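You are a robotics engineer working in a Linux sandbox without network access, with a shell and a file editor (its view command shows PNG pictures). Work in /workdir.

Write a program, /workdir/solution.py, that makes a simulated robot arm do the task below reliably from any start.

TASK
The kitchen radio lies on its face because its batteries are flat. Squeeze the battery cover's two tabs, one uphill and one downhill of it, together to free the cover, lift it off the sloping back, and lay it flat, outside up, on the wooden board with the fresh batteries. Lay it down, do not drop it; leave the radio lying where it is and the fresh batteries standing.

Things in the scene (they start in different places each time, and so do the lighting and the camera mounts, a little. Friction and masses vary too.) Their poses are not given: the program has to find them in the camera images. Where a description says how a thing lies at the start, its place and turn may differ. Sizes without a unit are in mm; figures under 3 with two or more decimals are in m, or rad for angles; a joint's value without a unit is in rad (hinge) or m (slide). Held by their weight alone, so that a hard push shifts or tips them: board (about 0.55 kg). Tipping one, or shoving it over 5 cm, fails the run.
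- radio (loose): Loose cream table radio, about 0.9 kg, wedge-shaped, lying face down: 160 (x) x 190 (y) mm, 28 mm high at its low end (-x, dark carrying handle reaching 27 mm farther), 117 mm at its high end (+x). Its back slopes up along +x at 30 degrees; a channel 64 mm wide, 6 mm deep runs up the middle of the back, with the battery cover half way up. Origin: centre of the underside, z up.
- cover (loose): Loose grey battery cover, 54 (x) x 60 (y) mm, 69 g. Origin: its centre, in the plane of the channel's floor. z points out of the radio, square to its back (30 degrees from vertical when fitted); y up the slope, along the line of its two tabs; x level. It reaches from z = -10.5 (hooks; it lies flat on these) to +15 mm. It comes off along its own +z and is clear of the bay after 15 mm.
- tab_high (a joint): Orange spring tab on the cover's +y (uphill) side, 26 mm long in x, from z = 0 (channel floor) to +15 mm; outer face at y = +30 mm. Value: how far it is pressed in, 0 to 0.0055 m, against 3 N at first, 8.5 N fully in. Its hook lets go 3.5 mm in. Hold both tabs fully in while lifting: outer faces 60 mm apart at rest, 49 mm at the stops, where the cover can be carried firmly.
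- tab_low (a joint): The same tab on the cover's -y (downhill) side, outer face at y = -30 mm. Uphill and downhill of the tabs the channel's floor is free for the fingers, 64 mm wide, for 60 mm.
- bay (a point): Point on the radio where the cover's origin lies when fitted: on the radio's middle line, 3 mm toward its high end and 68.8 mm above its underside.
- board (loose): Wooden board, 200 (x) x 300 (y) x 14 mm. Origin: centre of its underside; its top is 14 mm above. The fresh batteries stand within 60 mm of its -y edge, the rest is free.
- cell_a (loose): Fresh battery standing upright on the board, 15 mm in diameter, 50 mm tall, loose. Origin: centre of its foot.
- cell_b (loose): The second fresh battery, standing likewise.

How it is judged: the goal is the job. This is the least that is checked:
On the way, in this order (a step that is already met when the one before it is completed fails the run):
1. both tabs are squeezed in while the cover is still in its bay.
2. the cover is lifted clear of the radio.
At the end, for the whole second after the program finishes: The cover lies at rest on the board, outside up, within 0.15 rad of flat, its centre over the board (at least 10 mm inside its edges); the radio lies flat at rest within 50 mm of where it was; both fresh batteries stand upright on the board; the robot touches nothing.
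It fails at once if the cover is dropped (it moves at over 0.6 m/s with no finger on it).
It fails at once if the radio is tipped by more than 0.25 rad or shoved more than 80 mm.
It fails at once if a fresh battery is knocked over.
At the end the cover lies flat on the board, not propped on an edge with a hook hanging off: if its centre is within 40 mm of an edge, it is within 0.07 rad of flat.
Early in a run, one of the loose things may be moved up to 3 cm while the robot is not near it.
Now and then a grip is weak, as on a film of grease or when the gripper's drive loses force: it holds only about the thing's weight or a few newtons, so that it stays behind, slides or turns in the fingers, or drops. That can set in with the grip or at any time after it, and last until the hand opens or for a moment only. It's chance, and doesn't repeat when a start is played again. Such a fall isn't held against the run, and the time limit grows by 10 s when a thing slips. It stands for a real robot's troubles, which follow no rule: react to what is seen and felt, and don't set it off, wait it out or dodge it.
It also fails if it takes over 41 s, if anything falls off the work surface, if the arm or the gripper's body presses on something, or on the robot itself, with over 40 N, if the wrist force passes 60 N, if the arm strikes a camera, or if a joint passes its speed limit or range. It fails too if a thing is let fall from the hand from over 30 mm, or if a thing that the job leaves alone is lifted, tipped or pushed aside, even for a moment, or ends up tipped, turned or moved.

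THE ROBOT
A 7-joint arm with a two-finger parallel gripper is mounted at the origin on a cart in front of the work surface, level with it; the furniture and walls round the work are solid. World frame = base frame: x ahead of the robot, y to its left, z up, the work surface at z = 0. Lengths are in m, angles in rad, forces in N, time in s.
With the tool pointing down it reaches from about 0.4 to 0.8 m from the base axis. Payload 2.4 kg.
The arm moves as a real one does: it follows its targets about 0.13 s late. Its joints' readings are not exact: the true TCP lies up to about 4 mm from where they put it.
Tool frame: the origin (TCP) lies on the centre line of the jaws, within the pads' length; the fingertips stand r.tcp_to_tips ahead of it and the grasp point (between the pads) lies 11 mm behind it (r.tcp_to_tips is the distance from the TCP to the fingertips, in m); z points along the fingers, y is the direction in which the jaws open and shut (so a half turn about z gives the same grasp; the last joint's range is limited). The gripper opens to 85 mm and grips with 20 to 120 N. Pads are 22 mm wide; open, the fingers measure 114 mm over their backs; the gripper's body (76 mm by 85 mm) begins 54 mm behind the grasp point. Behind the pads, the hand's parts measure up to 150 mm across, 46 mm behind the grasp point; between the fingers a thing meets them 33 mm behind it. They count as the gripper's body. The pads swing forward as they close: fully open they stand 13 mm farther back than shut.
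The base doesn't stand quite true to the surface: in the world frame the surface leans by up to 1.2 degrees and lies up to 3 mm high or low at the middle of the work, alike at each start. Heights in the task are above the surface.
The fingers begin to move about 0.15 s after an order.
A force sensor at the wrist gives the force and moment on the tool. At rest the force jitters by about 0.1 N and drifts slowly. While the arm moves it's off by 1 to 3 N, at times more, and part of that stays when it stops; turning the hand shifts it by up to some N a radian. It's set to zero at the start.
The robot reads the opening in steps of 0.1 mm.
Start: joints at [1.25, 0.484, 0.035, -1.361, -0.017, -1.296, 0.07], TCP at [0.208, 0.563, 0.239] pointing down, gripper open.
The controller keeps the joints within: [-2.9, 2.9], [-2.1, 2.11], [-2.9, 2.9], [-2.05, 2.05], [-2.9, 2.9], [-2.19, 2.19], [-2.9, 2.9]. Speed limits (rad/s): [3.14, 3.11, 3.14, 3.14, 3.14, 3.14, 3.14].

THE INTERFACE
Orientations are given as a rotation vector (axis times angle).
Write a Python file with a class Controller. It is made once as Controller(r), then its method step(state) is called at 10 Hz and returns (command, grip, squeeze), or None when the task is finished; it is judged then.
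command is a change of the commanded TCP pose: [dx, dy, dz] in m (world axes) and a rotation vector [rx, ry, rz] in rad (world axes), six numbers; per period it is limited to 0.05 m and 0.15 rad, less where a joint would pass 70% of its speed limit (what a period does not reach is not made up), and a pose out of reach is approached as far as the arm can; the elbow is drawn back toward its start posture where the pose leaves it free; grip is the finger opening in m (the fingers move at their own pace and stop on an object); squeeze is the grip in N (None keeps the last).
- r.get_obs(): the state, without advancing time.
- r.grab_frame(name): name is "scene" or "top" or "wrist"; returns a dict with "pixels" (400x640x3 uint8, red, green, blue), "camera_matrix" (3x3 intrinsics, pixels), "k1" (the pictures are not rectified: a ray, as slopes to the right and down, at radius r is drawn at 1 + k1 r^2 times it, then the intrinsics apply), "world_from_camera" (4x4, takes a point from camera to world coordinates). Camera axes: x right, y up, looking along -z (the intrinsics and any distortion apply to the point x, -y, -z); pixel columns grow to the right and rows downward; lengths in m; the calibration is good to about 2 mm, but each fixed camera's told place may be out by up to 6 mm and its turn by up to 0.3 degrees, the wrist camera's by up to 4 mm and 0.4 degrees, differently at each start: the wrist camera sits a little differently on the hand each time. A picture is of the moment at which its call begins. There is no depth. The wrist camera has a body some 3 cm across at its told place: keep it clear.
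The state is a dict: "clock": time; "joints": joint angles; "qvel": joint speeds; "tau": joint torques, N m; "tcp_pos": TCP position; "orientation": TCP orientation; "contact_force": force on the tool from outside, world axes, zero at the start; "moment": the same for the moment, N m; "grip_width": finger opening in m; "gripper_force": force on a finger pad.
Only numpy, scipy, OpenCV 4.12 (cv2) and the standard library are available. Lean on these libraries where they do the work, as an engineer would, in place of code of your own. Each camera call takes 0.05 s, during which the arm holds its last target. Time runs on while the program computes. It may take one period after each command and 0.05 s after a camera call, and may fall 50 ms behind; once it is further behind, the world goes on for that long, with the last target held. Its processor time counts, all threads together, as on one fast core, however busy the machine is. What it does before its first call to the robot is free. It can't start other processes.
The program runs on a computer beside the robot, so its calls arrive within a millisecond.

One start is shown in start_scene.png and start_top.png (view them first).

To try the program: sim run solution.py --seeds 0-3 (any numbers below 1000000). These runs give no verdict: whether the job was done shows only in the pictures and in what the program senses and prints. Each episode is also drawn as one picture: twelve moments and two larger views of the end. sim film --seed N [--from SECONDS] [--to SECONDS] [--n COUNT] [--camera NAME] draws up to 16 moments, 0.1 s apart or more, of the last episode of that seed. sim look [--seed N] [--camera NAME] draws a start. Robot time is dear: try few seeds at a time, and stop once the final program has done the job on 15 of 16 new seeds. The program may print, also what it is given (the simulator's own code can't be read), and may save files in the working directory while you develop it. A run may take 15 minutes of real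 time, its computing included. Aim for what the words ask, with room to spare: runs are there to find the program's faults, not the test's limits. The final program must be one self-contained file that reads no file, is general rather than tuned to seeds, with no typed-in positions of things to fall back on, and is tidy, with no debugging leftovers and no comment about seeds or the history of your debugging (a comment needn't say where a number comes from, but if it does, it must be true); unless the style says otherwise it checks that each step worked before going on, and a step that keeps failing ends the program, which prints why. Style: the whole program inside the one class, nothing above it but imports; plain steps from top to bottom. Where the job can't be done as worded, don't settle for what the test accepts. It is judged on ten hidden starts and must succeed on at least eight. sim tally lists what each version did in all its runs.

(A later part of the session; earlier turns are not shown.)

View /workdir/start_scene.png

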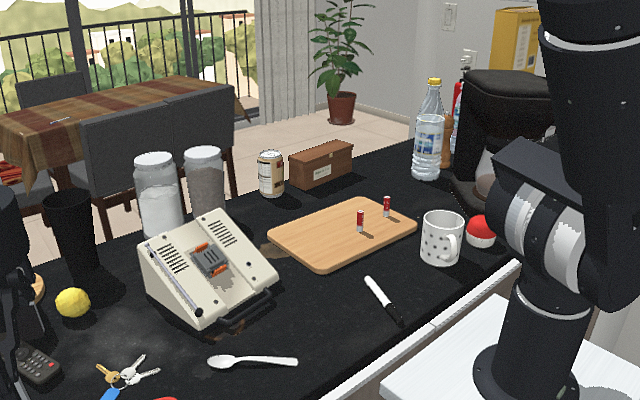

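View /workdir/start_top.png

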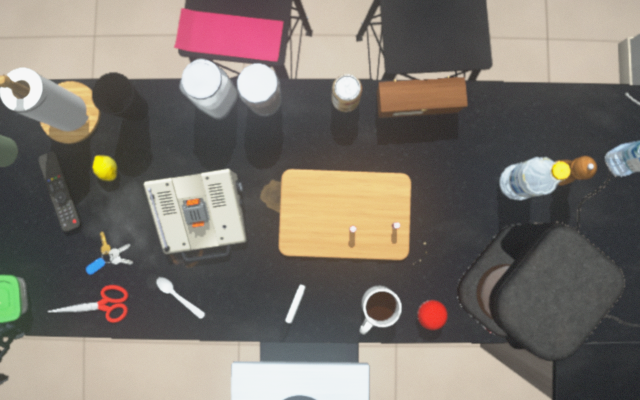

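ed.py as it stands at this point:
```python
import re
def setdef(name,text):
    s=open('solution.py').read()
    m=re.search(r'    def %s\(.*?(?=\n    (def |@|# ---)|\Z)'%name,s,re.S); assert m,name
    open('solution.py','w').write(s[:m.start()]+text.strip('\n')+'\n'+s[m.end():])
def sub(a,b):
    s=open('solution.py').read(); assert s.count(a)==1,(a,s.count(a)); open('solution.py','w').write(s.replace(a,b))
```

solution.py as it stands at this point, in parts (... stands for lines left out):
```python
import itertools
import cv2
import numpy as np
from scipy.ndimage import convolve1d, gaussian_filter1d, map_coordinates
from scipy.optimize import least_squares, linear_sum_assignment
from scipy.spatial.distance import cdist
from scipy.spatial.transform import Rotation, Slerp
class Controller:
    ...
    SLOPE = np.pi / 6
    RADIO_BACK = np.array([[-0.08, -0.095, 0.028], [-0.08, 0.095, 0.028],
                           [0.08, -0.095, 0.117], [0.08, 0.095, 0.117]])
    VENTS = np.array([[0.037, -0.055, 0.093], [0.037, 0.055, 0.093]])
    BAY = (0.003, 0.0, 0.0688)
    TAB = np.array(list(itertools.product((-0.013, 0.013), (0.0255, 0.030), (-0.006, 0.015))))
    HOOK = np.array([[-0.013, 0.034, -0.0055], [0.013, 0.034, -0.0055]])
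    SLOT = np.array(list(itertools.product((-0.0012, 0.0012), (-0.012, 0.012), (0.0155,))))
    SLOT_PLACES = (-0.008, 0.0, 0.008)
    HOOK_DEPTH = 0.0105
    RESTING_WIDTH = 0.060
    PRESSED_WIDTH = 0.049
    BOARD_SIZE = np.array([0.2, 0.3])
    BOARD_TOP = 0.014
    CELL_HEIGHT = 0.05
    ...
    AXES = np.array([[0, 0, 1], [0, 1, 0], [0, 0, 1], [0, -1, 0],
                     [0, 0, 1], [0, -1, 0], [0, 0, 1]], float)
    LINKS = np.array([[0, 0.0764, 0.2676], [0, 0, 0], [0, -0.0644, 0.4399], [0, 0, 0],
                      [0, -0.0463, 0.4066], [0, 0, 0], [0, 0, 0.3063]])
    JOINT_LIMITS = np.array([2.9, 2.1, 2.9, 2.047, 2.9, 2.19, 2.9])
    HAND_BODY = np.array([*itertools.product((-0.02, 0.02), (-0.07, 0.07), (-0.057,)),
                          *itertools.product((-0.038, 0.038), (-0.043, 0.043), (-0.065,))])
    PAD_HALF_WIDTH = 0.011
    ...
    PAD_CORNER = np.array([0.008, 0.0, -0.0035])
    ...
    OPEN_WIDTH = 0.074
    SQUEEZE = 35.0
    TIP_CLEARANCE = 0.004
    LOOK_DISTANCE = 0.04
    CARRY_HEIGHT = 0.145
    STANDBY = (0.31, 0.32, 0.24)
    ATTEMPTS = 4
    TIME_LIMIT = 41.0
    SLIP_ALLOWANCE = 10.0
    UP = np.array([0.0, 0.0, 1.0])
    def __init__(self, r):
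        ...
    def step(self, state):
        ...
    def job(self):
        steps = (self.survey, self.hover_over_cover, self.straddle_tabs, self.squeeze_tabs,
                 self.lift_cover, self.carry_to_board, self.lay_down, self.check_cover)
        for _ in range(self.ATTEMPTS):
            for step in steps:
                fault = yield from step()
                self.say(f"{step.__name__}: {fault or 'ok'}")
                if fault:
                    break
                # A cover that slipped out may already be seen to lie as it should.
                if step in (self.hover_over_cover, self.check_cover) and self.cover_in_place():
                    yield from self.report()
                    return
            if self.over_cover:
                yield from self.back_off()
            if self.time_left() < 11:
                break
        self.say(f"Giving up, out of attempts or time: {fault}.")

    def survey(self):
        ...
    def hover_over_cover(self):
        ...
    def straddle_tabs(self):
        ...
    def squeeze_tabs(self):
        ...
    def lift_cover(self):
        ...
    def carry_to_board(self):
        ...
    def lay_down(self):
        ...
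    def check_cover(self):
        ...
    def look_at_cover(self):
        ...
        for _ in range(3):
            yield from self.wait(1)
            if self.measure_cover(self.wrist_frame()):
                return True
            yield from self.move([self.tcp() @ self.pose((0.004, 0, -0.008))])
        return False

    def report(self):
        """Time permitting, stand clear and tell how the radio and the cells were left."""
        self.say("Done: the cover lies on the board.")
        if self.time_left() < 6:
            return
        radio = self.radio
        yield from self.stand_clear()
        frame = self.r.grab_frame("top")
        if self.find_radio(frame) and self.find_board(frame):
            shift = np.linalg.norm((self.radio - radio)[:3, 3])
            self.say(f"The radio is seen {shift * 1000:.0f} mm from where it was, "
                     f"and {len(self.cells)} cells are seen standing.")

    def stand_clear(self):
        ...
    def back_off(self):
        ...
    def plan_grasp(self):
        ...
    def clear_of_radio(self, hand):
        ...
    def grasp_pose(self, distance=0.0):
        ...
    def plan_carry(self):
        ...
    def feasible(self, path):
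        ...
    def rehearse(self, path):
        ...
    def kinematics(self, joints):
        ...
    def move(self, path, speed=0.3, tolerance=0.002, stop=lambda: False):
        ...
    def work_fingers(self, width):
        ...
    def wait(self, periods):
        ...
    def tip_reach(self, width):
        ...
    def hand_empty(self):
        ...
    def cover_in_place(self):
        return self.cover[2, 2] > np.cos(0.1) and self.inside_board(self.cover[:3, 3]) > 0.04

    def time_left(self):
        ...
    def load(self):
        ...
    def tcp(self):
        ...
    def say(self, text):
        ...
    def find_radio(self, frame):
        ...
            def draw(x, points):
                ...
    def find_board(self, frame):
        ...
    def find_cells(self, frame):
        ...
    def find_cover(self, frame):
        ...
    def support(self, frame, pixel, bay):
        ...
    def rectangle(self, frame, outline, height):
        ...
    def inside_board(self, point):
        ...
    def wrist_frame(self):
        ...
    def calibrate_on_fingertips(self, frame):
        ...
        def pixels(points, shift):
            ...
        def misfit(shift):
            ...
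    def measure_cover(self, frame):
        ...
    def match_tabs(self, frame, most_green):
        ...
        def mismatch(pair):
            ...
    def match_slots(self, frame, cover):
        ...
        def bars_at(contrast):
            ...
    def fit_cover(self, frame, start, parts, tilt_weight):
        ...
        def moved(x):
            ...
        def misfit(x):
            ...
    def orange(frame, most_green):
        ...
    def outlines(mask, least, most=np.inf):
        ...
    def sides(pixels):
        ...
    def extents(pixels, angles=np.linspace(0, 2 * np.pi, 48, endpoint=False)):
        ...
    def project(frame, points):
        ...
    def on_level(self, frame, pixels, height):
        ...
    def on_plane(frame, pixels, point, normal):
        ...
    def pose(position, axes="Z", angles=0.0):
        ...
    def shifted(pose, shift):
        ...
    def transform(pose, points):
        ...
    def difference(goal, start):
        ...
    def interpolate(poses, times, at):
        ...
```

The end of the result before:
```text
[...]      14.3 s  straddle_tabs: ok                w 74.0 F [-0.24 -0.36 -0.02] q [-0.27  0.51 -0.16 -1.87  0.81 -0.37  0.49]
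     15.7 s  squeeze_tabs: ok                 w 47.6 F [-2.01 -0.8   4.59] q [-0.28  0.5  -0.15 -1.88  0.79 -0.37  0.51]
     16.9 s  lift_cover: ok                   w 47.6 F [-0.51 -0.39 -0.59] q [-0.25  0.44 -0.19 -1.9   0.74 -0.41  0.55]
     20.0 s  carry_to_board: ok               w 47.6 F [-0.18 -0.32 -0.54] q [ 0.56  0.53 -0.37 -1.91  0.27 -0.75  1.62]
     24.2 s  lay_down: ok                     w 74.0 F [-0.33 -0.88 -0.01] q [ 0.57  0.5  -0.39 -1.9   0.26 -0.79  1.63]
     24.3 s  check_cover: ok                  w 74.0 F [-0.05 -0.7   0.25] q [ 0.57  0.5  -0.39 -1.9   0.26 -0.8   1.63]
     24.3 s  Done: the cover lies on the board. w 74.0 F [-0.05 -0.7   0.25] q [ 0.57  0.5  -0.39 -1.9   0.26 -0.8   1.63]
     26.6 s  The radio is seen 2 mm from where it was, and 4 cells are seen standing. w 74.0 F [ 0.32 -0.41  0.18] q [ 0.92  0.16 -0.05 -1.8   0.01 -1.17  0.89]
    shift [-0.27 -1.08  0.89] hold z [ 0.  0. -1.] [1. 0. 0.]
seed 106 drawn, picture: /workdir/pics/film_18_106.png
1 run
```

```bash
cd /workdir; cp solution.py d/with_dbg.py; sed -i '/self\.dbg/d; s/{len(self.cells)} cells/{len(self.find_cells(frame))} cells/' solution.py
python3 - <<'E'
from ed import *
sub('''                if step in (self.hover_over_cover, self.check_cover) and self.cover_in_place():
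                    yield from self.report()
''','''                if step in (self.hover_over_cover, self.check_cover) and self.cover_in_place():
                    yield from self.report(laid=step == self.check_cover)
''')
sub("def report(self):","def report(self, laid):")
sub('''        self.say("Done: the cover lies on the board.")
''','''        self.say("Done: the cover was laid on the board." if laid else
                 "Done: after that fault the cover was found flat on the board, outside up.")
''')
E
awk 'length>104' solution.py; cat solution.py
```

```text
                    self.pose((0, 0, 0.009), "XYZ", (angle, np.pi + lean, turn)) @ self.pose((0, 0, reach))
        track = convolve1d(self.interpolate(poses, times, ticks), np.ones(3) / 3, axis=0, mode="nearest")
import itertools

import cv2
import numpy as np
from scipy.ndimage import convolve1d, gaussian_filter1d, map_coordinates
from scipy.optimize import least_squares, linear_sum_assignment
from scipy.spatial.distance import cdist
from scipy.spatial.transform import Rotation, Slerp


class Controller:
    """Takes the battery cover off the radio and lays it on the board.

    The steps are generators that yield one command per period. Poses are 4x4
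    matrices in the world frame; units are m, rad, N and s.
    """

    # The things.
    SLOPE = np.pi / 6
    RADIO_BACK = np.array([[-0.08, -0.095, 0.028], [-0.08, 0.095, 0.028],
                           [0.08, -0.095, 0.117], [0.08, 0.095, 0.117]])
    VENTS = np.array([[0.037, -0.055, 0.093], [0.037, 0.055, 0.093]])
    BAY = (0.003, 0.0, 0.0688)
    TAB = np.array(list(itertools.product((-0.013, 0.013), (0.0255, 0.030), (-0.006, 0.015))))
    HOOK = np.array([[-0.013, 0.034, -0.0055], [0.013, 0.034, -0.0055]])
    SLOT = np.array(list(itertools.product((-0.0012, 0.0012), (-0.012, 0.012), (0.0155,))))
    SLOT_PLACES = (-0.008, 0.0, 0.008)
    HOOK_DEPTH = 0.0105
    RESTING_WIDTH = 0.060
    PRESSED_WIDTH = 0.049
    BOARD_SIZE = np.array([0.2, 0.3])
    BOARD_TOP = 0.014
    CELL_HEIGHT = 0.05

    # The arm: joint axes and the links after them, fitted to the poses it reports.
    AXES = np.array([[0, 0, 1], [0, 1, 0], [0, 0, 1], [0, -1, 0],
                     [0, 0, 1], [0, -1, 0], [0, 0, 1]], float)
    LINKS = np.array([[0, 0.0764, 0.2676], [0, 0, 0], [0, -0.0644, 0.4399], [0, 0, 0],
                      [0, -0.0463, 0.4066], [0, 0, 0], [0, 0, 0.3063]])
    JOINT_LIMITS = np.array([2.9, 2.1, 2.9, 2.047, 2.9, 2.19, 2.9])
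    HAND_BODY = np.array([*itertools.product((-0.02, 0.02), (-0.07, 0.07), (-0.057,)),
                          *itertools.product((-0.038, 0.038), (-0.043, 0.043), (-0.065,))])
    PAD_HALF_WIDTH = 0.011
    # The corner of a pad's end as the wrist camera sees it, from the middle of the fingertip.
    PAD_CORNER = np.array([0.008, 0.0, -0.0035])

    # How the job is done.
    OPEN_WIDTH = 0.074
    SQUEEZE = 35.0
    TIP_CLEARANCE = 0.004
    LOOK_DISTANCE = 0.04
    CARRY_HEIGHT = 0.145
    STANDBY = (0.31, 0.32, 0.24)
    ATTEMPTS = 4
    TIME_LIMIT = 41.0
    SLIP_ALLOWANCE = 10.0
    UP = np.array([0.0, 0.0, 1.0])

    def __init__(self, r):
        self.r = r
        self.state = None
        self.grip = 0.085
        self.camera_shift = np.zeros(3)
        self.radio = self.board = self.cells = self.cover = None
        self.approach = self.hold = None  # the hand in the cover's frame, before and after gripping
        self.free_force = np.zeros(3)  # the wrist's reading while nothing is touched
        self.in_bay = True
        self.over_cover = False
        self.slipped = False
        self.steps = self.job()

    def step(self, state):
        self.state = state
        command = next(self.steps, None)
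        return None if command is None else (command, self.grip, self.SQUEEZE)

    # ------------------------------------------------------------------ the job

    def job(self):
        steps = (self.survey, self.hover_over_cover, self.straddle_tabs, self.squeeze_tabs,
                 self.lift_cover, self.carry_to_board, self.lay_down, self.check_cover)
        for _ in range(self.ATTEMPTS):
            for step in steps:
                fault = yield from step()
                self.say(f"{step.__name__}: {fault or 'ok'}")
                if fault:
                    break
                # A cover that slipped out may already be seen to lie as it should.
                if step in (self.hover_over_cover, self.check_cover) and self.cover_in_place():
                    yield from self.report(laid=step == self.check_cover)
                    return
            if self.over_cover:
                yield from self.back_off()
            if self.time_left() < 11:
                break
        self.say(f"Giving up, out of attempts or time: {fault}.")

    def survey(self):
        """Find the things in the top camera, unless the cover is still under the hand."""
        was_over_cover, self.over_cover = self.over_cover, False
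        if was_over_cover and self.measure_cover(self.wrist_frame()):
            return None
        yield from self.stand_clear()
        frame = self.r.grab_frame("top")
        if not self.find_radio(frame):
            return "the radio is not to be seen"
        if not self.find_board(frame):
            return "the board is not to be seen"
        if not self.find_cover(frame):
            return "the cover is not to be seen"
        self.cells = self.find_cells(frame)
        if not self.cells:
            return "the fresh cells are not to be seen"

    def hover_over_cover(self):
        """Bring the hand over the cover until the wrist camera finds it lined up."""
        self.grip = 0.085
        for _ in range(3):
            path = self.plan_grasp()
            if path is None:
                return "no grasp of the cover is within reach"
            yield from self.move(path)
            expected = self.cover[:3, 3]
            if not (yield from self.look_at_cover()):
                return "the wrist camera does not see the cover's outside"
            if np.linalg.norm(self.cover[:3, 3] - expected) < 0.015:
                break
        self.grip = self.OPEN_WIDTH
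        yield from self.move([self.grasp_pose(self.LOOK_DISTANCE - 0.005)])
        if self.in_bay:
            self.calibrate_on_fingertips(self.r.grab_frame("wrist"))
        if not (yield from self.look_at_cover()):
            return "the wrist camera lost the cover"
        self.over_cover = True

    def straddle_tabs(self):
        """Lower the open fingers on either side of the tabs."""
        cells = self.transform(np.linalg.inv(self.cover), np.array(self.cells))
        if np.all(abs(cells[:, :2]) < (0.03, 0.075), axis=1).any():
            return "a fresh cell stands in the fingers' way"
        self.free_force = self.state["contact_force"]
        swing = self.tip_reach(self.PRESSED_WIDTH) - self.tip_reach(self.RESTING_WIDTH)
        path = [self.grasp_pose(0.02), self.grasp_pose() @ self.pose((0, 0, swing))]
        if not (yield from self.move(path, speed=0.035, tolerance=0.0007,
                                     stop=lambda: np.linalg.norm(self.load()) > 6)):
            return "the hand met something on the way down"

    def squeeze_tabs(self):
        """Press both tabs in to their stops."""
        yield from self.work_fingers(self.PRESSED_WIDTH)
        self.grip = self.PRESSED_WIDTH - 0.015
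        yield from self.wait(4)
        if self.hand_empty() or self.state["grip_width"] > self.PRESSED_WIDTH + 0.001:
            return f"the fingers stopped {self.state['grip_width'] * 1000:.1f} mm apart"

    def lift_cover(self):
        """Draw the cover out along its own axis, never pulling hard enough to lift the radio."""
        axis = self.cover[:3, 2]
        free = yield from self.move([self.shifted(self.tcp(), 0.03 * axis)], speed=0.04,
                                    stop=lambda: self.hand_empty() or self.load() @ axis < -5.5)
        if self.hand_empty():
            self.slipped = True
            return "the cover stayed behind or slid out"
        if not free:
            return "the cover is caught"

    def carry_to_board(self):
        """Level the cover and bring it over the free part of the board."""
        self.in_bay, self.approach = False, self.hold
        frame = self.r.grab_frame("top")
        if self.find_board(frame):
            self.cells += self.find_cells(frame)  # the arm may hide one seen before
        yield from self.move(self.plan_carry(), speed=0.2, stop=self.hand_empty)
        if self.hand_empty():
            self.slipped = True
            return "the cover slipped out"

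    def lay_down(self):
        """Lower the cover until the board carries it, then let go."""
        yield from self.wait(2)
        self.free_force = self.state["contact_force"]
        for _ in range(45):
            yield np.r_[-0.001 * self.UP, 0, 0, 0]
            self.cover = self.tcp() @ np.linalg.inv(self.hold)
            if self.hand_empty():
                self.slipped = True
                return "the cover slipped out"
            if self.load()[2] > 2.5:
                break
        else:
            return "the board was not felt"
        yield np.r_[0.0018 * self.UP, 0, 0, 0]  # takes back what the target ran ahead of the arm
        yield from self.wait(2)
        yield from self.work_fingers(self.OPEN_WIDTH)
        yield from self.move([self.grasp_pose(self.LOOK_DISTANCE)], speed=0.08)

    def check_cover(self):
        """See that the cover lies flat and outside up, well inside the board's edges."""
        if not (yield from self.look_at_cover()):
            return "the cover is not seen outside up where it was laid"
        if not self.cover_in_place():
            return "the cover is tilted or near the board's edge"

    def look_at_cover(self):
        """Measure the cover with the wrist camera; if shadows spoil the view, shift a little."""
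        for _ in range(3):
            yield from self.wait(1)
            if self.measure_cover(self.wrist_frame()):
                return True
            yield from self.move([self.tcp() @ self.pose((0.004, 0, -0.008))])
        return False

    def report(self, laid):
        """Time permitting, stand clear and tell how the radio and the cells were left."""
        self.say("Done: the cover was laid on the board." if laid else
                 "Done: after that fault the cover was found flat on the board, outside up.")
        if self.time_left() < 6:
            return
        radio = self.radio
        yield from self.stand_clear()
        frame = self.r.grab_frame("top")
        if self.find_radio(frame) and self.find_board(frame):
            shift = np.linalg.norm((self.radio - radio)[:3, 3])
            self.say(f"The radio is seen {shift * 1000:.0f} mm from where it was, "
                     f"and {len(self.find_cells(frame))} cells are seen standing.")

    def stand_clear(self):
        """Rise and move to the side of the work, out of the top camera's way."""
        hand, aside = self.tcp(), self.pose(self.STANDBY, "X", np.pi)
        yield from self.move([self.shifted(hand, max(0, 0.18 - hand[2, 3]) * self.UP), aside],
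                             speed=0.4, tolerance=0.01)

    def back_off(self):
        """Open the hand and draw it back to where its camera can see the cover."""
        yield from self.work_fingers(self.OPEN_WIDTH)
        height = self.transform(np.linalg.inv(self.cover), self.state["tcp_pos"])[2]
        rise = np.clip(self.LOOK_DISTANCE + 0.01 - height, 0, self.LOOK_DISTANCE)
        yield from self.move([self.shifted(self.tcp(), rise * self.cover[:3, 2])], speed=0.08)

    # ----------------------------------------------------------------- planning

    def plan_grasp(self):
        """Choose how to hold the cover, and return the path to the pose over it.

        Square to the sloping back the elbow is often folded to its limit and
        the wrist straight. Leaning the hand about the jaws' axis relieves
        both, and the pads stay flat on the tabs. A cover lying loose on the
        slope can also be taken by a more upright hand: it settles onto the pads.
        """
        loose_on_slope = not self.in_bay and abs(self.cover[2, 1]) > 0.2
        pitch = -0.15 * np.sign(self.cover[2, 1]) * loose_on_slope
        for lean in (0, 0.15, -0.15, 0.3, -0.3, 0.45, -0.45):
            for turn in (0, np.pi):
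                tip_height = self.TIP_CLEARANCE + self.PAD_HALF_WIDTH * abs(np.sin(lean))
                tip_height -= 0.002 * loose_on_slope
                reach = (0.009 - tip_height) / np.cos(lean) - self.tip_reach(self.PRESSED_WIDTH)
                self.hold, self.approach = [
                    self.pose((0, 0, 0.009), "XYZ", (angle, np.pi + lean, turn)) @ self.pose((0, 0, reach))
                    for angle in (0, pitch)]
                path = [self.grasp_pose(self.LOOK_DISTANCE)]
                if np.linalg.norm(path[0][:3, 3] - self.state["tcp_pos"]) > 0.06:
                    path.insert(0, self.shifted(path[0], max(0.06, 0.16 - path[0][2, 3]) * self.UP))
                if self.clear_of_radio(self.grasp_pose()) and self.feasible(path + [self.grasp_pose()]):
                    return path
        return None

    def clear_of_radio(self, hand):
        """Whether the hand's body keeps out of the radio's wedge."""
        x, y, z = self.transform(np.linalg.inv(self.radio) @ hand, self.HAND_BODY).T
        back = self.RADIO_BACK[:, 2].mean() + x * np.tan(self.SLOPE)
        return not np.any((abs(x) < 0.085) & (abs(y) < 0.1) & (z < back + 0.01))

    def grasp_pose(self, distance=0.0):
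        """The hand's pose, drawn back from the grasp along the cover's axis."""
        return self.cover @ self.pose((0, 0, distance)) @ self.approach

    def plan_carry(self):
        """The path to just over the spot farthest from the board's edges and the cells."""
        grid = np.mgrid[-0.04:0.041:0.005, -0.09:0.091:0.005, 0:1].reshape(3, -1).T
        spots = self.transform(self.board, grid)
        room = (self.BOARD_SIZE / 2 - abs(grid[:, :2])).min(axis=1) + 0.05
        for cell in self.cells:
            room = np.minimum(room, np.linalg.norm((spots - cell)[:, :2], axis=1))
        spot = spots[np.argmax(room)]
        hand = self.tcp()
        cover = hand @ np.linalg.inv(self.hold)
        raised = self.shifted(hand, (self.CARRY_HEIGHT - cover[2, 3]) * self.UP)
        heading = np.arctan2(cover[1, 0], cover[0, 0])
        paths = [[raised] + [self.pose((*spot[:2], height), "Z", heading + turn) @ self.hold
                             for height in (self.CARRY_HEIGHT, spot[2] + self.HOOK_DEPTH + 0.02)]
                 for turn in (0, 0.5, -0.5, 1, -1)]
        return next(filter(self.feasible, paths), paths[0])

    def feasible(self, path):
        """Whether the arm can follow the path with its wrist bent and travel to spare."""
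        _, joints, miss = self.rehearse(path)
        return (miss < 0.004 and joints[:, 5].max() < max(-0.35, joints[0, 5] + 0.03)
                and abs(joints[:, 6]).max() < 2.6 and abs(joints[:, 2]).max() < 1.45)

    def rehearse(self, path):
        """Follow the path on the arm's model: finely spaced poses, joints, worst miss."""
        poses = [self.tcp()]
        for goal in path:
            start = poses[-1]
            change = self.difference(goal, start)
            count = int(max(np.linalg.norm(change[:3]) / 0.01, np.linalg.norm(change[3:]) / 0.06)) + 1
            poses.extend(self.interpolate([start, goal], [0, 1], np.arange(1, count + 1) / count))
< truncated lines 310-408 >
...lines(mask, 2000) for mask in pale)):
            box, size = self.rectangle(frame, outline, self.RADIO_BACK[:, 2].mean())
            if abs(size - np.ptp(self.RADIO_BACK[:, :2], axis=0)).max() > 0.035:
                continue
            seen = self.extents(outline)

            def draw(x, points):
                return self.project(frame, self.transform(self.pose((*x[:2], 0), "Z", x[2]), points))

            heading = np.arctan2(box[1, 0], box[0, 0])
            start = max([(*box[:2, 3], heading + turn) for turn in (0, np.pi)],
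                        key=lambda x: map_coordinates(streaks.T, draw(x, self.VENTS).T, order=1).mean())
            fits.append(least_squares(lambda x: self.extents(draw(x, self.RADIO_BACK)) - seen,
                                      start, max_nfev=8))
        fit = min(fits, key=lambda fit: fit.cost, default=None)
        if fit is None or np.std(fit.fun) > 3.5:
            return False
        self.radio = self.pose((*fit.x[:2], 0), "Z", fit.x[2])
        return True

    def find_board(self, frame):
        """Find the wooden rectangle of the board's size, brighter than the counter's stains."""
        hsv = cv2.cvtColor(frame["pixels"], cv2.COLOR_RGB2HSV)
        for brightness in (160, 180, 140, 120):
            wood = cv2.inRange(hsv, (11, 80, brightness), (25, 190, 255))
            for outline in self.outlines(cv2.morphologyEx(wood, cv2.MORPH_OPEN, np.ones((5, 5))), 4000):
                board, size = self.rectangle(frame, outline, self.BOARD_TOP)
                if abs(size - self.BOARD_SIZE).max() < 0.015:
                    self.board = board
                    return True
        return False

    def find_cells(self, frame):
        """The two brightest pale spots over the board, leaving out glints on the cover."""
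        whiteness = cv2.blur(frame["pixels"].min(axis=2), (3, 3))
        spots = []
        for outline in self.outlines(np.uint8(whiteness > 165), 1, 80):
            top = self.on_level(frame, outline, self.BOARD_TOP + self.CELL_HEIGHT).mean(axis=0)
            if self.inside_board(top) > 0 and np.linalg.norm(top[:2] - self.cover[:2, 3]) > 0.04:
                column, row = np.rint(outline.mean(axis=0)).astype(int)
                spots.append((whiteness[row, column], top))
        return [top for _, top in sorted(spots, key=lambda spot: spot[0])[-2:]]

    def find_cover(self, frame):
        """Find two orange tabs with grey between them: in the bay, or wherever they fell."""
        bay = self.radio @ self.pose(self.BAY, "ZX", (-np.pi / 2, self.SLOPE))
        hsv = cv2.cvtColor(cv2.blur(frame["pixels"], (7, 7)), cv2.COLOR_RGB2HSV)
        tabs = []
        for most_green in (0.7, 0.6, 0.5):
            _, _, stats, centres = cv2.connectedComponentsWithStats(self.orange(frame, most_green))
            areas = stats[:, cv2.CC_STAT_AREA]
            tabs.extend(centres[(areas > 12) & (areas < 130)])
        found = []
        for pair in map(np.array, itertools.combinations(tabs, 2)):
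            middle = pair.mean(axis=0)
            _, saturation, value = hsv[int(middle[1]), int(middle[0])]
            if not (15 < np.linalg.norm(pair[0] - pair[1]) < 30 and saturation < 60 < value < 225):
                continue
            origin, normal = self.support(frame, middle, bay)
            ends = self.on_plane(frame, pair, origin + 0.01 * normal, normal)
            line = ends[0] - ends[1]
            cover = self.pose(ends.mean(axis=0) - 0.01 * normal)
            cover[:3, :3] = Rotation.align_vectors([normal, line], [self.UP, (0, 1, 0)])[0].as_matrix()
            found.append((abs(np.linalg.norm(line) - 0.055), cover))
        error, cover = min(found, key=lambda each: each[0], default=(np.inf, None))
        if error > 0.01:
            return False
        self.in_bay = np.linalg.norm((cover - bay)[:3, 3]) < 0.012
        self.cover = bay if self.in_bay else cover
        return True

    def support(self, frame, pixel, bay):
        """A point and the normal of the plane in which a cover seen at this pixel rests."""
        on_back = self.on_plane(frame, pixel, bay[:3, 3], bay[:3, 2])[0]
        if np.all(abs(self.transform(np.linalg.inv(self.radio), on_back)[:2]) < self.RADIO_BACK[3, :2]):
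            return bay[:3, 3], bay[:3, 2]
        on_board = self.inside_board(self.on_level(frame, pixel, self.BOARD_TOP)[0]) > 0
        return (self.HOOK_DEPTH + on_board * self.BOARD_TOP) * self.UP, self.UP

    def rectangle(self, frame, outline, height):
        """Pose (x along the short sides) and size of the level rectangle round an outline."""
        points = self.on_level(frame, outline, height)[:, :2]
        centre, size, angle = cv2.minAreaRect(points.astype(np.float32))
        heading = np.radians(angle + 90 * (size[0] > size[1]))
        return self.pose((*centre, height), "Z", heading), np.sort(size)

    def inside_board(self, point):
        """How far a point lies inside the board's edges."""
        local = self.transform(np.linalg.inv(self.board), point)
        return (self.BOARD_SIZE / 2 - abs(local[:2])).min()

    # --------------------------------------------------------- the wrist camera

    def wrist_frame(self):
        frame = self.r.grab_frame("wrist")
        return dict(frame, world_from_camera=frame["world_from_camera"] @ self.pose(self.camera_shift))

    def calibrate_on_fingertips(self, frame):
        """Correct the camera's told place by the edges of the dark pads in its picture."""
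        width = self.state["grip_width"]
        light = np.log(frame["pixels"].max(axis=2) + 20.0)
        corners = {side: self.PAD_CORNER + (0, side * width / 2, self.tip_reach(width))
                   for side in (-1, 1)}
        # Each edge: points along it in the tool frame, and the way out of the pad in the picture.
        edges = [(corner - np.linspace((0.003, 0, 0), (0.013, 0, 0), 15), (-side, 0))
                 for side, corner in corners.items()]
        edges += [(corner + side * np.linspace((0, 0.001, 0), (0, 0.003, 0), 6), (0, -1))
                  for side, corner in corners.items()]
        camera, hand = frame["world_from_camera"], self.tcp()
        offsets = np.arange(-18, 18.1, 0.25)
        shift, found = np.zeros(3), []

        def pixels(points, shift):
            return self.project(frame, self.transform(hand, points) - camera[:3, :3] @ shift)

        def misfit(shift):
            return np.r_[[pixels(points, shift).mean(axis=0) @ outward - place
                          for (points, outward), place in zip(edges, found)], 100 * shift]

        for points, outward in edges:
            expected = pixels(points, shift)
            scan = expected + offsets[:, None, None] * outward
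            profile = map_coordinates(light, (scan[..., 1], scan[..., 0]), order=1).mean(axis=1)
            rise = gaussian_filter1d(profile, 3, order=1)
            found.append(expected.mean(axis=0) @ outward + offsets[np.argmax(rise)])
            shift = least_squares(misfit, shift, method="lm").x
        if np.linalg.norm(shift) < 0.009 and abs(misfit(shift)).max() < 2:
            self.camera_shift = shift

    def measure_cover(self, frame):
        """Refine the cover's pose from its tabs and from the three slots in its outside.

        Out of the bay the slots must be seen: they show that the outside is up.
        """
        matches = [self.match_tabs(frame, most_green) for most_green in (0.66, 0.5)]
        fits = [(*self.fit_cover(frame, self.cover, tabs, tilt_weight=300), tabs)
                for tabs in matches if tabs]
        if not fits:
            return False
        cover, misfit, tabs = min(fits, key=lambda fit: max(fit[1], 1.2))
        slots = self.match_slots(frame, cover)
        if slots:
            # How much of the tabs' feet shows, upward in the picture, depends on the light.
            parts = slots + [(corners, outline, angles[np.sin(angles) > -0.15])
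                             for corners, outline, angles in tabs]
            cover, misfit = self.fit_cover(frame, cover, parts, tilt_weight=300)
            tilted = self.fit_cover(frame, cover, parts, tilt_weight=5)
            # A slight tilt is known better from what the cover rests on than from the picture.
            if np.linalg.norm(self.difference(tilted[0], cover)[3:]) > 0.1:
                cover, misfit = tilted
        if misfit > 3 or not (slots or self.in_bay):
            return False
        self.cover = cover
        return True

    def match_tabs(self, frame, most_green):
        """The pair of orange outlines most like the tabs, as (corners, outline, directions)."""
        tab = self.TAB if self.in_bay else np.vstack([self.TAB, self.HOOK])
        tabs = (tab, tab * (1, -1, 1))
        expected = np.array([self.project(frame, self.transform(self.cover, tab)).mean(axis=0)
                             for tab in tabs])

        def mismatch(pair):
            a, b = [outline.mean(axis=0) for outline in pair] - expected
            return ((np.linalg.norm(a - b) + 0.1 * np.linalg.norm(a + b))
                    / np.linalg.norm(expected[0] - expected[1]))

        outlines = self.outlines(self.orange(frame, most_green), 200, 4000)
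        pair = min(itertools.permutations(outlines, 2), key=mismatch, default=None)
        if pair is None or mismatch(pair) > 0.6:
            return []
        # Only the tabs' outer sides count: the cover hides part of the inner ones.
        span = pair[0].mean(axis=0) - pair[1].mean(axis=0)
        outward = np.arctan2(span[1], span[0]) + np.linspace(-np.pi / 2, np.pi / 2, 13)
        return list(zip(tabs, pair, (outward, outward + np.pi)))

    def match_slots(self, frame, cover):
        """At least two of the dark bars between the tabs, as (corners, outline, directions)."""
        slots = [self.SLOT + (x, 0, 0) for x in self.SLOT_PLACES]
        drawn = np.array([self.project(frame, self.transform(cover, slot)) for slot in slots])
        centres = drawn.mean(axis=1)
        width, length = self.sides(drawn[1])
        grey = cv2.cvtColor(frame["pixels"], cv2.COLOR_RGB2GRAY)
        surround = cv2.morphologyEx(grey, cv2.MORPH_CLOSE, np.ones((13, 1)))

        def bars_at(contrast):
            dark = np.uint8(grey < contrast * surround)
            dark = cv2.morphologyEx(dark, cv2.MORPH_OPEN, np.ones((3, 9)))
            return [bar for bar in self.outlines(dark, 80, 900)
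                    if np.linalg.norm(bar.mean(axis=0) - centres[1]) < 0.65 * length
                    and np.all(abs(self.sides(bar) - (width, length)) < (4, 0.12 * length))]

        # A shadow's edge can join or break a bar, so several contrasts are tried.
        bars = max(map(bars_at, (0.7, 0.78, 0.6)), key=len)
        if len(bars) < 2:
            return []
        distances = cdist(centres, [bar.mean(axis=0) for bar in bars], "sqeuclidean")
        return [(slots[i], bars[j], np.arange(8) * np.pi / 4)
                for i, j in zip(*linear_sum_assignment(distances))]

    def fit_cover(self, frame, start, parts, tilt_weight):
        """The pose that draws the parts onto their outlines, and its misfit in pixels."""
        # An outline runs through the middles of its pixels, half a pixel inside the true edge.
        seen = np.concatenate([self.extents(outline, angles) for _, outline, angles in parts]) + 0.5

        def moved(x):
            pose = self.shifted(start, x[:3])
            pose[:3, :3] = cv2.Rodrigues(x[3:])[0] @ pose[:3, :3]
            return pose

        def misfit(x):
            cover = moved(x)
            drawn = [self.extents(self.project(frame, self.transform(cover, corners)), angles)
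                     for corners, _, angles in parts]
            return np.r_[np.concatenate(drawn) - seen, tilt_weight * x[3:5]]

        fit = least_squares(misfit, np.zeros(6), loss="soft_l1", ftol=1e-4, max_nfev=30,
                            x_scale=[0.01] * 3 + [0.1] * 3)
        return moved(fit.x), abs(fit.fun).mean()

    # ------------------------------------------------------ pictures and poses

    @staticmethod
    def orange(frame, most_green):
        """Mask of orange pixels. Less green shuts out the old cells' copper; glare needs more."""
        red, green, blue = cv2.split(frame["pixels"].astype(np.float32))
        return np.uint8((red > 45) & (green < most_green * red) & (green - blue > 0.08 * red))

    @staticmethod
    def outlines(mask, least, most=np.inf):
        contours = cv2.findContours(mask, cv2.RETR_EXTERNAL, cv2.CHAIN_APPROX_NONE)[0]
        return [c[:, 0].astype(float) for c in contours if least <= cv2.contourArea(c) <= most]

    @staticmethod
    def sides(pixels):
        return np.sort(cv2.minAreaRect(np.float32(pixels))[1])

    @staticmethod
    def extents(pixels, angles=np.linspace(0, 2 * np.pi, 48, endpoint=False)):
        """How far the pixels reach in each direction."""
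        return (pixels @ [np.cos(angles), np.sin(angles)]).max(axis=0)

    @staticmethod
    def project(frame, points):
        camera = frame["world_from_camera"]
        local = (points - camera[:3, 3]) @ camera[:3, :3] * (1, -1, -1)
        return cv2.projectPoints(local, np.zeros(3), np.zeros(3), frame["camera_matrix"],
                                 np.array([frame["k1"], 0, 0, 0]))[0][:, 0]

    def on_level(self, frame, pixels, height):
        return self.on_plane(frame, pixels, height * self.UP, self.UP)

    @staticmethod
    def on_plane(frame, pixels, point, normal):
        """Where the pixels' rays meet a plane."""
        camera = frame["world_from_camera"]
        slopes = cv2.undistortPoints(pixels.reshape(-1, 1, 2), frame["camera_matrix"],
                                     np.array([frame["k1"], 0, 0, 0]))[:, 0]
        rays = np.c_[slopes, np.ones(len(slopes))] * (1, -1, -1) @ camera[:3, :3].T
        return camera[:3, 3] + rays * ((point - camera[:3, 3]) @ normal) / (rays @ normal)[:, None]

    @staticmethod
    def pose(position, axes="Z", angles=0.0):
        pose = np.eye(4)
        pose[:3, :3] = Rotation.from_euler(axes, angles).as_matrix()
        pose[:3, 3] = position
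        return pose

    @staticmethod
    def shifted(pose, shift):
        pose = pose.copy()
        pose[:3, 3] += shift
        return pose

    @staticmethod
    def transform(pose, points):
        return points @ pose[:3, :3].T + pose[:3, 3]

    @staticmethod
    def difference(goal, start):
        """The command that takes one pose to another."""
        turn = Rotation.from_matrix(goal[:3, :3] @ start[:3, :3].T)
        return np.r_[(goal - start)[:3, 3], turn.as_rotvec()]

    @staticmethod
    def interpolate(poses, times, at):
        poses = np.asarray(poses)
        between = np.tile(np.eye(4), (len(at), 1, 1))
        between[:, :3, :3] = Slerp(times, Rotation.from_matrix(poses[:, :3, :3]))(at).as_matrix()
        between[:, :3, 3] = np.transpose([np.interp(at, times, axis) for axis in poses[:, :3, 3].T])
        return between
```

```bash
cd /workdir; python3 - <<'E'
from ed import *
sub("never pulling hard enough to lift the radio","stopping if it pulls on the radio")
sub('''self.pose((0, 0, 0.009), "XYZ", (angle, np.pi + lean, turn)) @ self.pose((0, 0, reach))
                    for angle''','''self.pose((0, 0, self.GRIP_HEIGHT), "XYZ", (angle, np.pi + lean, turn))
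                    @ self.pose((0, 0, reach)) for angle''')
sub("reach = (0.009 - tip_height) / np.cos(lean) - self.tip_reach(self.PRESSED_WIDTH)","reach = ((self.GRIP_HEIGHT - tip_height) / np.cos(lean)\n                         - self.tip_reach(self.PRESSED_WIDTH))")
sub("    TIP_CLEARANCE = 0.004\n","    TIP_CLEARANCE = 0.004  # of the fingertips over the channel's floor\n    GRIP_HEIGHT = 0.009  # where the hand's axis crosses the cover's\n")
sub('''np.ones(3) / 3, axis=0,''','''np.ones(3) / 3,\n                           axis=0,''')
sub("self.inside_board(self.cover[:3, 3]) > 0.04","self.inside_board(self.cover[:3, 3]) > 0.045")
E
sim run solution.py --seeds 1000-1007 | grep -v ": ok"
```

```text
seed 1000: ran (20.82 s, 0.07 s of it while the program computed)
  peaks (forces smoothed over 0.04 s; joint_speed as a share of its limit): {'wrist_N': 10.7, 'joint_speed': 0.3}
  printed:
     17.1 s  Done: the cover was laid on the board.
     19.5 s  The radio is seen 1 mm from where it was, and 2 cells are seen standing.
seed 1001: ran (21.32 s, 0.07 s of it while the program computed)
  peaks (forces smoothed over 0.04 s; joint_speed as a share of its limit): {'wrist_N': 16.62, 'joint_speed': 0.51}
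  printed:
     17.3 s  Done: the cover was laid on the board.
     20.0 s  The radio is seen 1 mm from where it was, and 2 cells are seen standing.
seed 1002: ran (20.9 s, 0.05 s of it while the program computed)
  peaks (forces smoothed over 0.04 s; joint_speed as a share of its limit): {'wrist_N': 5.7, 'joint_speed': 0.35}
  printed:
     17.3 s  Done: the cover was laid on the board.
     19.6 s  The radio is seen 0 mm from where it was, and 2 cells are seen standing.
seed 1003: ran (20.54 s, 0.09 s of it while the program computed)
  peaks (forces smoothed over 0.04 s; joint_speed as a share of its limit): {'wrist_N': 7.81, 'joint_speed': 0.41}
  printed:
     17.0 s  Done: the cover was laid on the board.
     19.2 s  The radio is seen 1 mm from where it was, and 2 cells are seen standing.
seed 1004: ran (20.23 s, 0.08 s of it while the program computed)
  peaks (forces smoothed over 0.04 s; joint_speed as a share of its limit): {'wrist_N': 11.66, 'joint_speed': 0.49}
  printed:
     16.7 s  Done: the cover was laid on the board.
     18.9 s  The radio is seen 0 mm from where it was, and 2 cells are seen standing.
seed 1005: ran (21.04 s, 0.09 s of it while the program computed)
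  peaks (forces smoothed over 0.04 s; joint_speed as a share of its limit): {'wrist_N': 10.64, 'joint_speed': 0.49}
  printed:
     17.3 s  Done: the cover was laid on the board.
     19.7 s  The radio is seen 1 mm from where it was, and 2 cells are seen standing.
seed 1006: ran (21.52 s, 0.07 s of it while the program computed)
  peaks (forces smoothed over 0.04 s; joint_speed as a share of its limit): {'wrist_N': 22.97, 'joint_speed': 0.28}
  printed:
     17.8 s  Done: the cover was laid on the board.
     20.2 s  The radio is seen 1 mm from where it was, and 2 cells are seen standing.
seed 1007: ran (20.82 s, 0.07 s of it while the program computed)
  peaks (forces smoothed over 0.04 s; joint_speed as a share of its limit): {'wrist_N': 11.66, 'joint_speed': 0.28}
  printed:
     17.2 s  Done: the cover was laid on the board.
     19.5 s  The radio is seen 1 mm from where it was, and 2 cells are seen standing.
seed 1000 drawn, picture: /workdir/pics/film_26_1000.png
seed 1001 drawn, picture: /workdir/pics/film_26_1001.png
seed 1002 drawn, picture: /workdir/pics/film_26_1002.png
seed 1003 drawn, picture: /workdir/pics/film_26_1003.png
seed 1004 drawn, picture: /workdir/pics/film_26_1004.png
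seed 1005 drawn, picture: /workdir/pics/film_26_1005.png
seed 1006 drawn, picture: /workdir/pics/film_26_1006.png
seed 1007 drawn, picture: /workdir/pics/film_26_1007.png
8 run
```

```bash
cd /workdir; sim run solution.py --seeds 1008-1015 | grep -v -E ": ok|drawn|printed"; python3 -c "
import cv2,numpy as np,glob
I=[cv2.imread(glob.glob(f'pics/film_*_{s}.png')[0])[780:1010,660:1110] for s in range(1000,1016)]
cv2.imwrite('m.png',np.vstack([np.hstack(I[i:i+4]) for i in range(0,16,4)]))"; sim film --seed 1006 --from 6.5 --to 10 --n 12 --camera wrist; sim tally | tail -8
```

View /workdir/m.png

```text
seed 1008: ran (21.05 s)
  peaks (forces smoothed over 0.04 s; joint_speed as a share of its limit): {'wrist_N': 11.33, 'joint_speed': 0.28}
     17.8 s  Done: the cover was laid on the board.
     19.7 s  The radio is seen 1 mm from where it was, and 2 cells are seen standing.
seed 1009: ran (19.82 s, 0.07 s of it while the program computed)
  peaks (forces smoothed over 0.04 s; joint_speed as a share of its limit): {'wrist_N': 17.51, 'joint_speed': 0.5}
     16.3 s  Done: the cover was laid on the board.
     18.5 s  The radio is seen 1 mm from where it was, and 2 cells are seen standing.
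seed 1010: ran (20.72 s, 0.07 s of it while the program computed)
  peaks (forces smoothed over 0.04 s; joint_speed as a share of its limit): {'wrist_N': 10.05, 'joint_speed': 0.29}
     17.4 s  Done: the cover was laid on the board.
     19.4 s  The radio is seen 1 mm from where it was, and 2 cells are seen standing.
seed 1011: ran (21.12 s, 0.07 s of it while the program computed)
  peaks (forces smoothed over 0.04 s; joint_speed as a share of its limit): {'wrist_N': 8.23, 'joint_speed': 0.39}
     17.3 s  Done: the cover was laid on the board.
     19.8 s  The radio is seen 0 mm from where it was, and 2 cells are seen standing.
seed 1012: ran (20.13 s, 0.08 s of it while the program computed)
  peaks (forces smoothed over 0.04 s; joint_speed as a share of its limit): {'wrist_N': 13.98, 'joint_speed': 0.29}
     16.7 s  Done: the cover was laid on the board.
     18.8 s  The radio is seen 0 mm from where it was, and 2 cells are seen standing.
seed 1013: ran (19.72 s, 0.07 s of it while the program computed)
  peaks (forces smoothed over 0.04 s; joint_speed as a share of its limit): {'wrist_N': 15.32, 'joint_speed': 0.49}
     16.2 s  Done: the cover was laid on the board.
     18.4 s  The radio is seen 1 mm from where it was, and 2 cells are seen standing.
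seed 1014: ran (20.95 s)
  peaks (forces smoothed over 0.04 s; joint_speed as a share of its limit): {'wrist_N': 10.02, 'joint_speed': 0.31}
     17.6 s  Done: the cover was laid on the board.
     19.6 s  The radio is seen 1 mm from where it was, and 2 cells are seen standing.
seed 1015: ran (21.15 s)
  peaks (forces smoothed over 0.04 s; joint_speed as a share of its limit): {'wrist_N': 8.53, 'joint_speed': 0.55}
     17.4 s  Done: the cover was laid on the board.
     19.8 s  The radio is seen 1 mm from where it was, and 2 cells are seen standing.
8 run
picture: /workdir/pics/part_0_1006.png
version 5, dev.py: 6 runs, on seeds 100-105; peak wrist force 19 N, highest fall 0 mm, largest shift of a thing to be left alone 1 mm
version 6, dev.py: 1 runs, on seeds 106; peak wrist force 9 N, highest fall 0 mm, largest shift of a thing to be left alone 1 mm
version 7, dev.py: 1 runs, on seeds 107; peak wrist force 7 N, highest fall 2 mm, largest shift of a thing to be left alone 0 mm
version 8, dev.py: 1 runs, on seeds 108; peak wrist force 10 N, highest fall 93 mm, largest shift of a thing to be left alone 0 mm
version 9, dev.py: 1 runs, on seeds 107; peak wrist force 23 N, highest fall 3 mm, largest shift of a thing to be left alone 5 mm
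version 10, dev.py: 1 runs, on seeds 109; peak wrist force 8 N, highest fall 86 mm, largest shift of a thing to be left alone 0 mm
version 11, dev.py: 1 runs, on seeds 106; peak wrist force 14 N, highest fall 0 mm, largest shift of a thing to be left alone 1 mm
version 12, solution.py as it stands: 16 runs, on seeds 1000-1015; peak wrist force 23 N, highest fall 0 mm, largest shift of a thing to be left alone 1 mm
```

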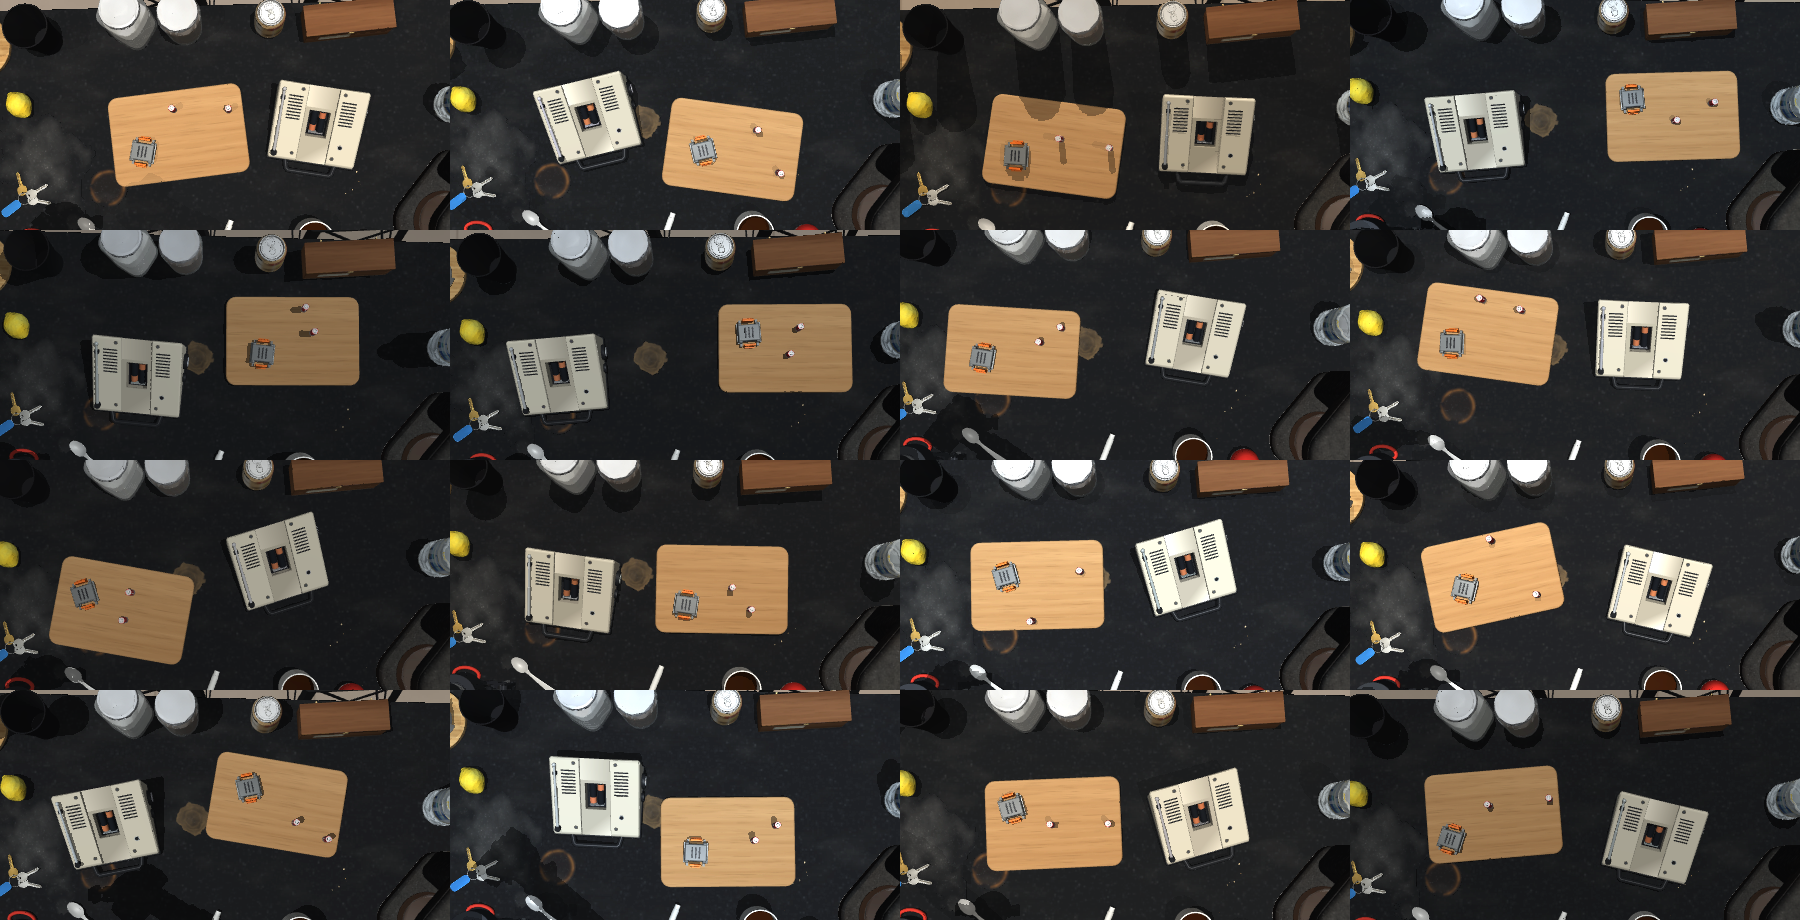

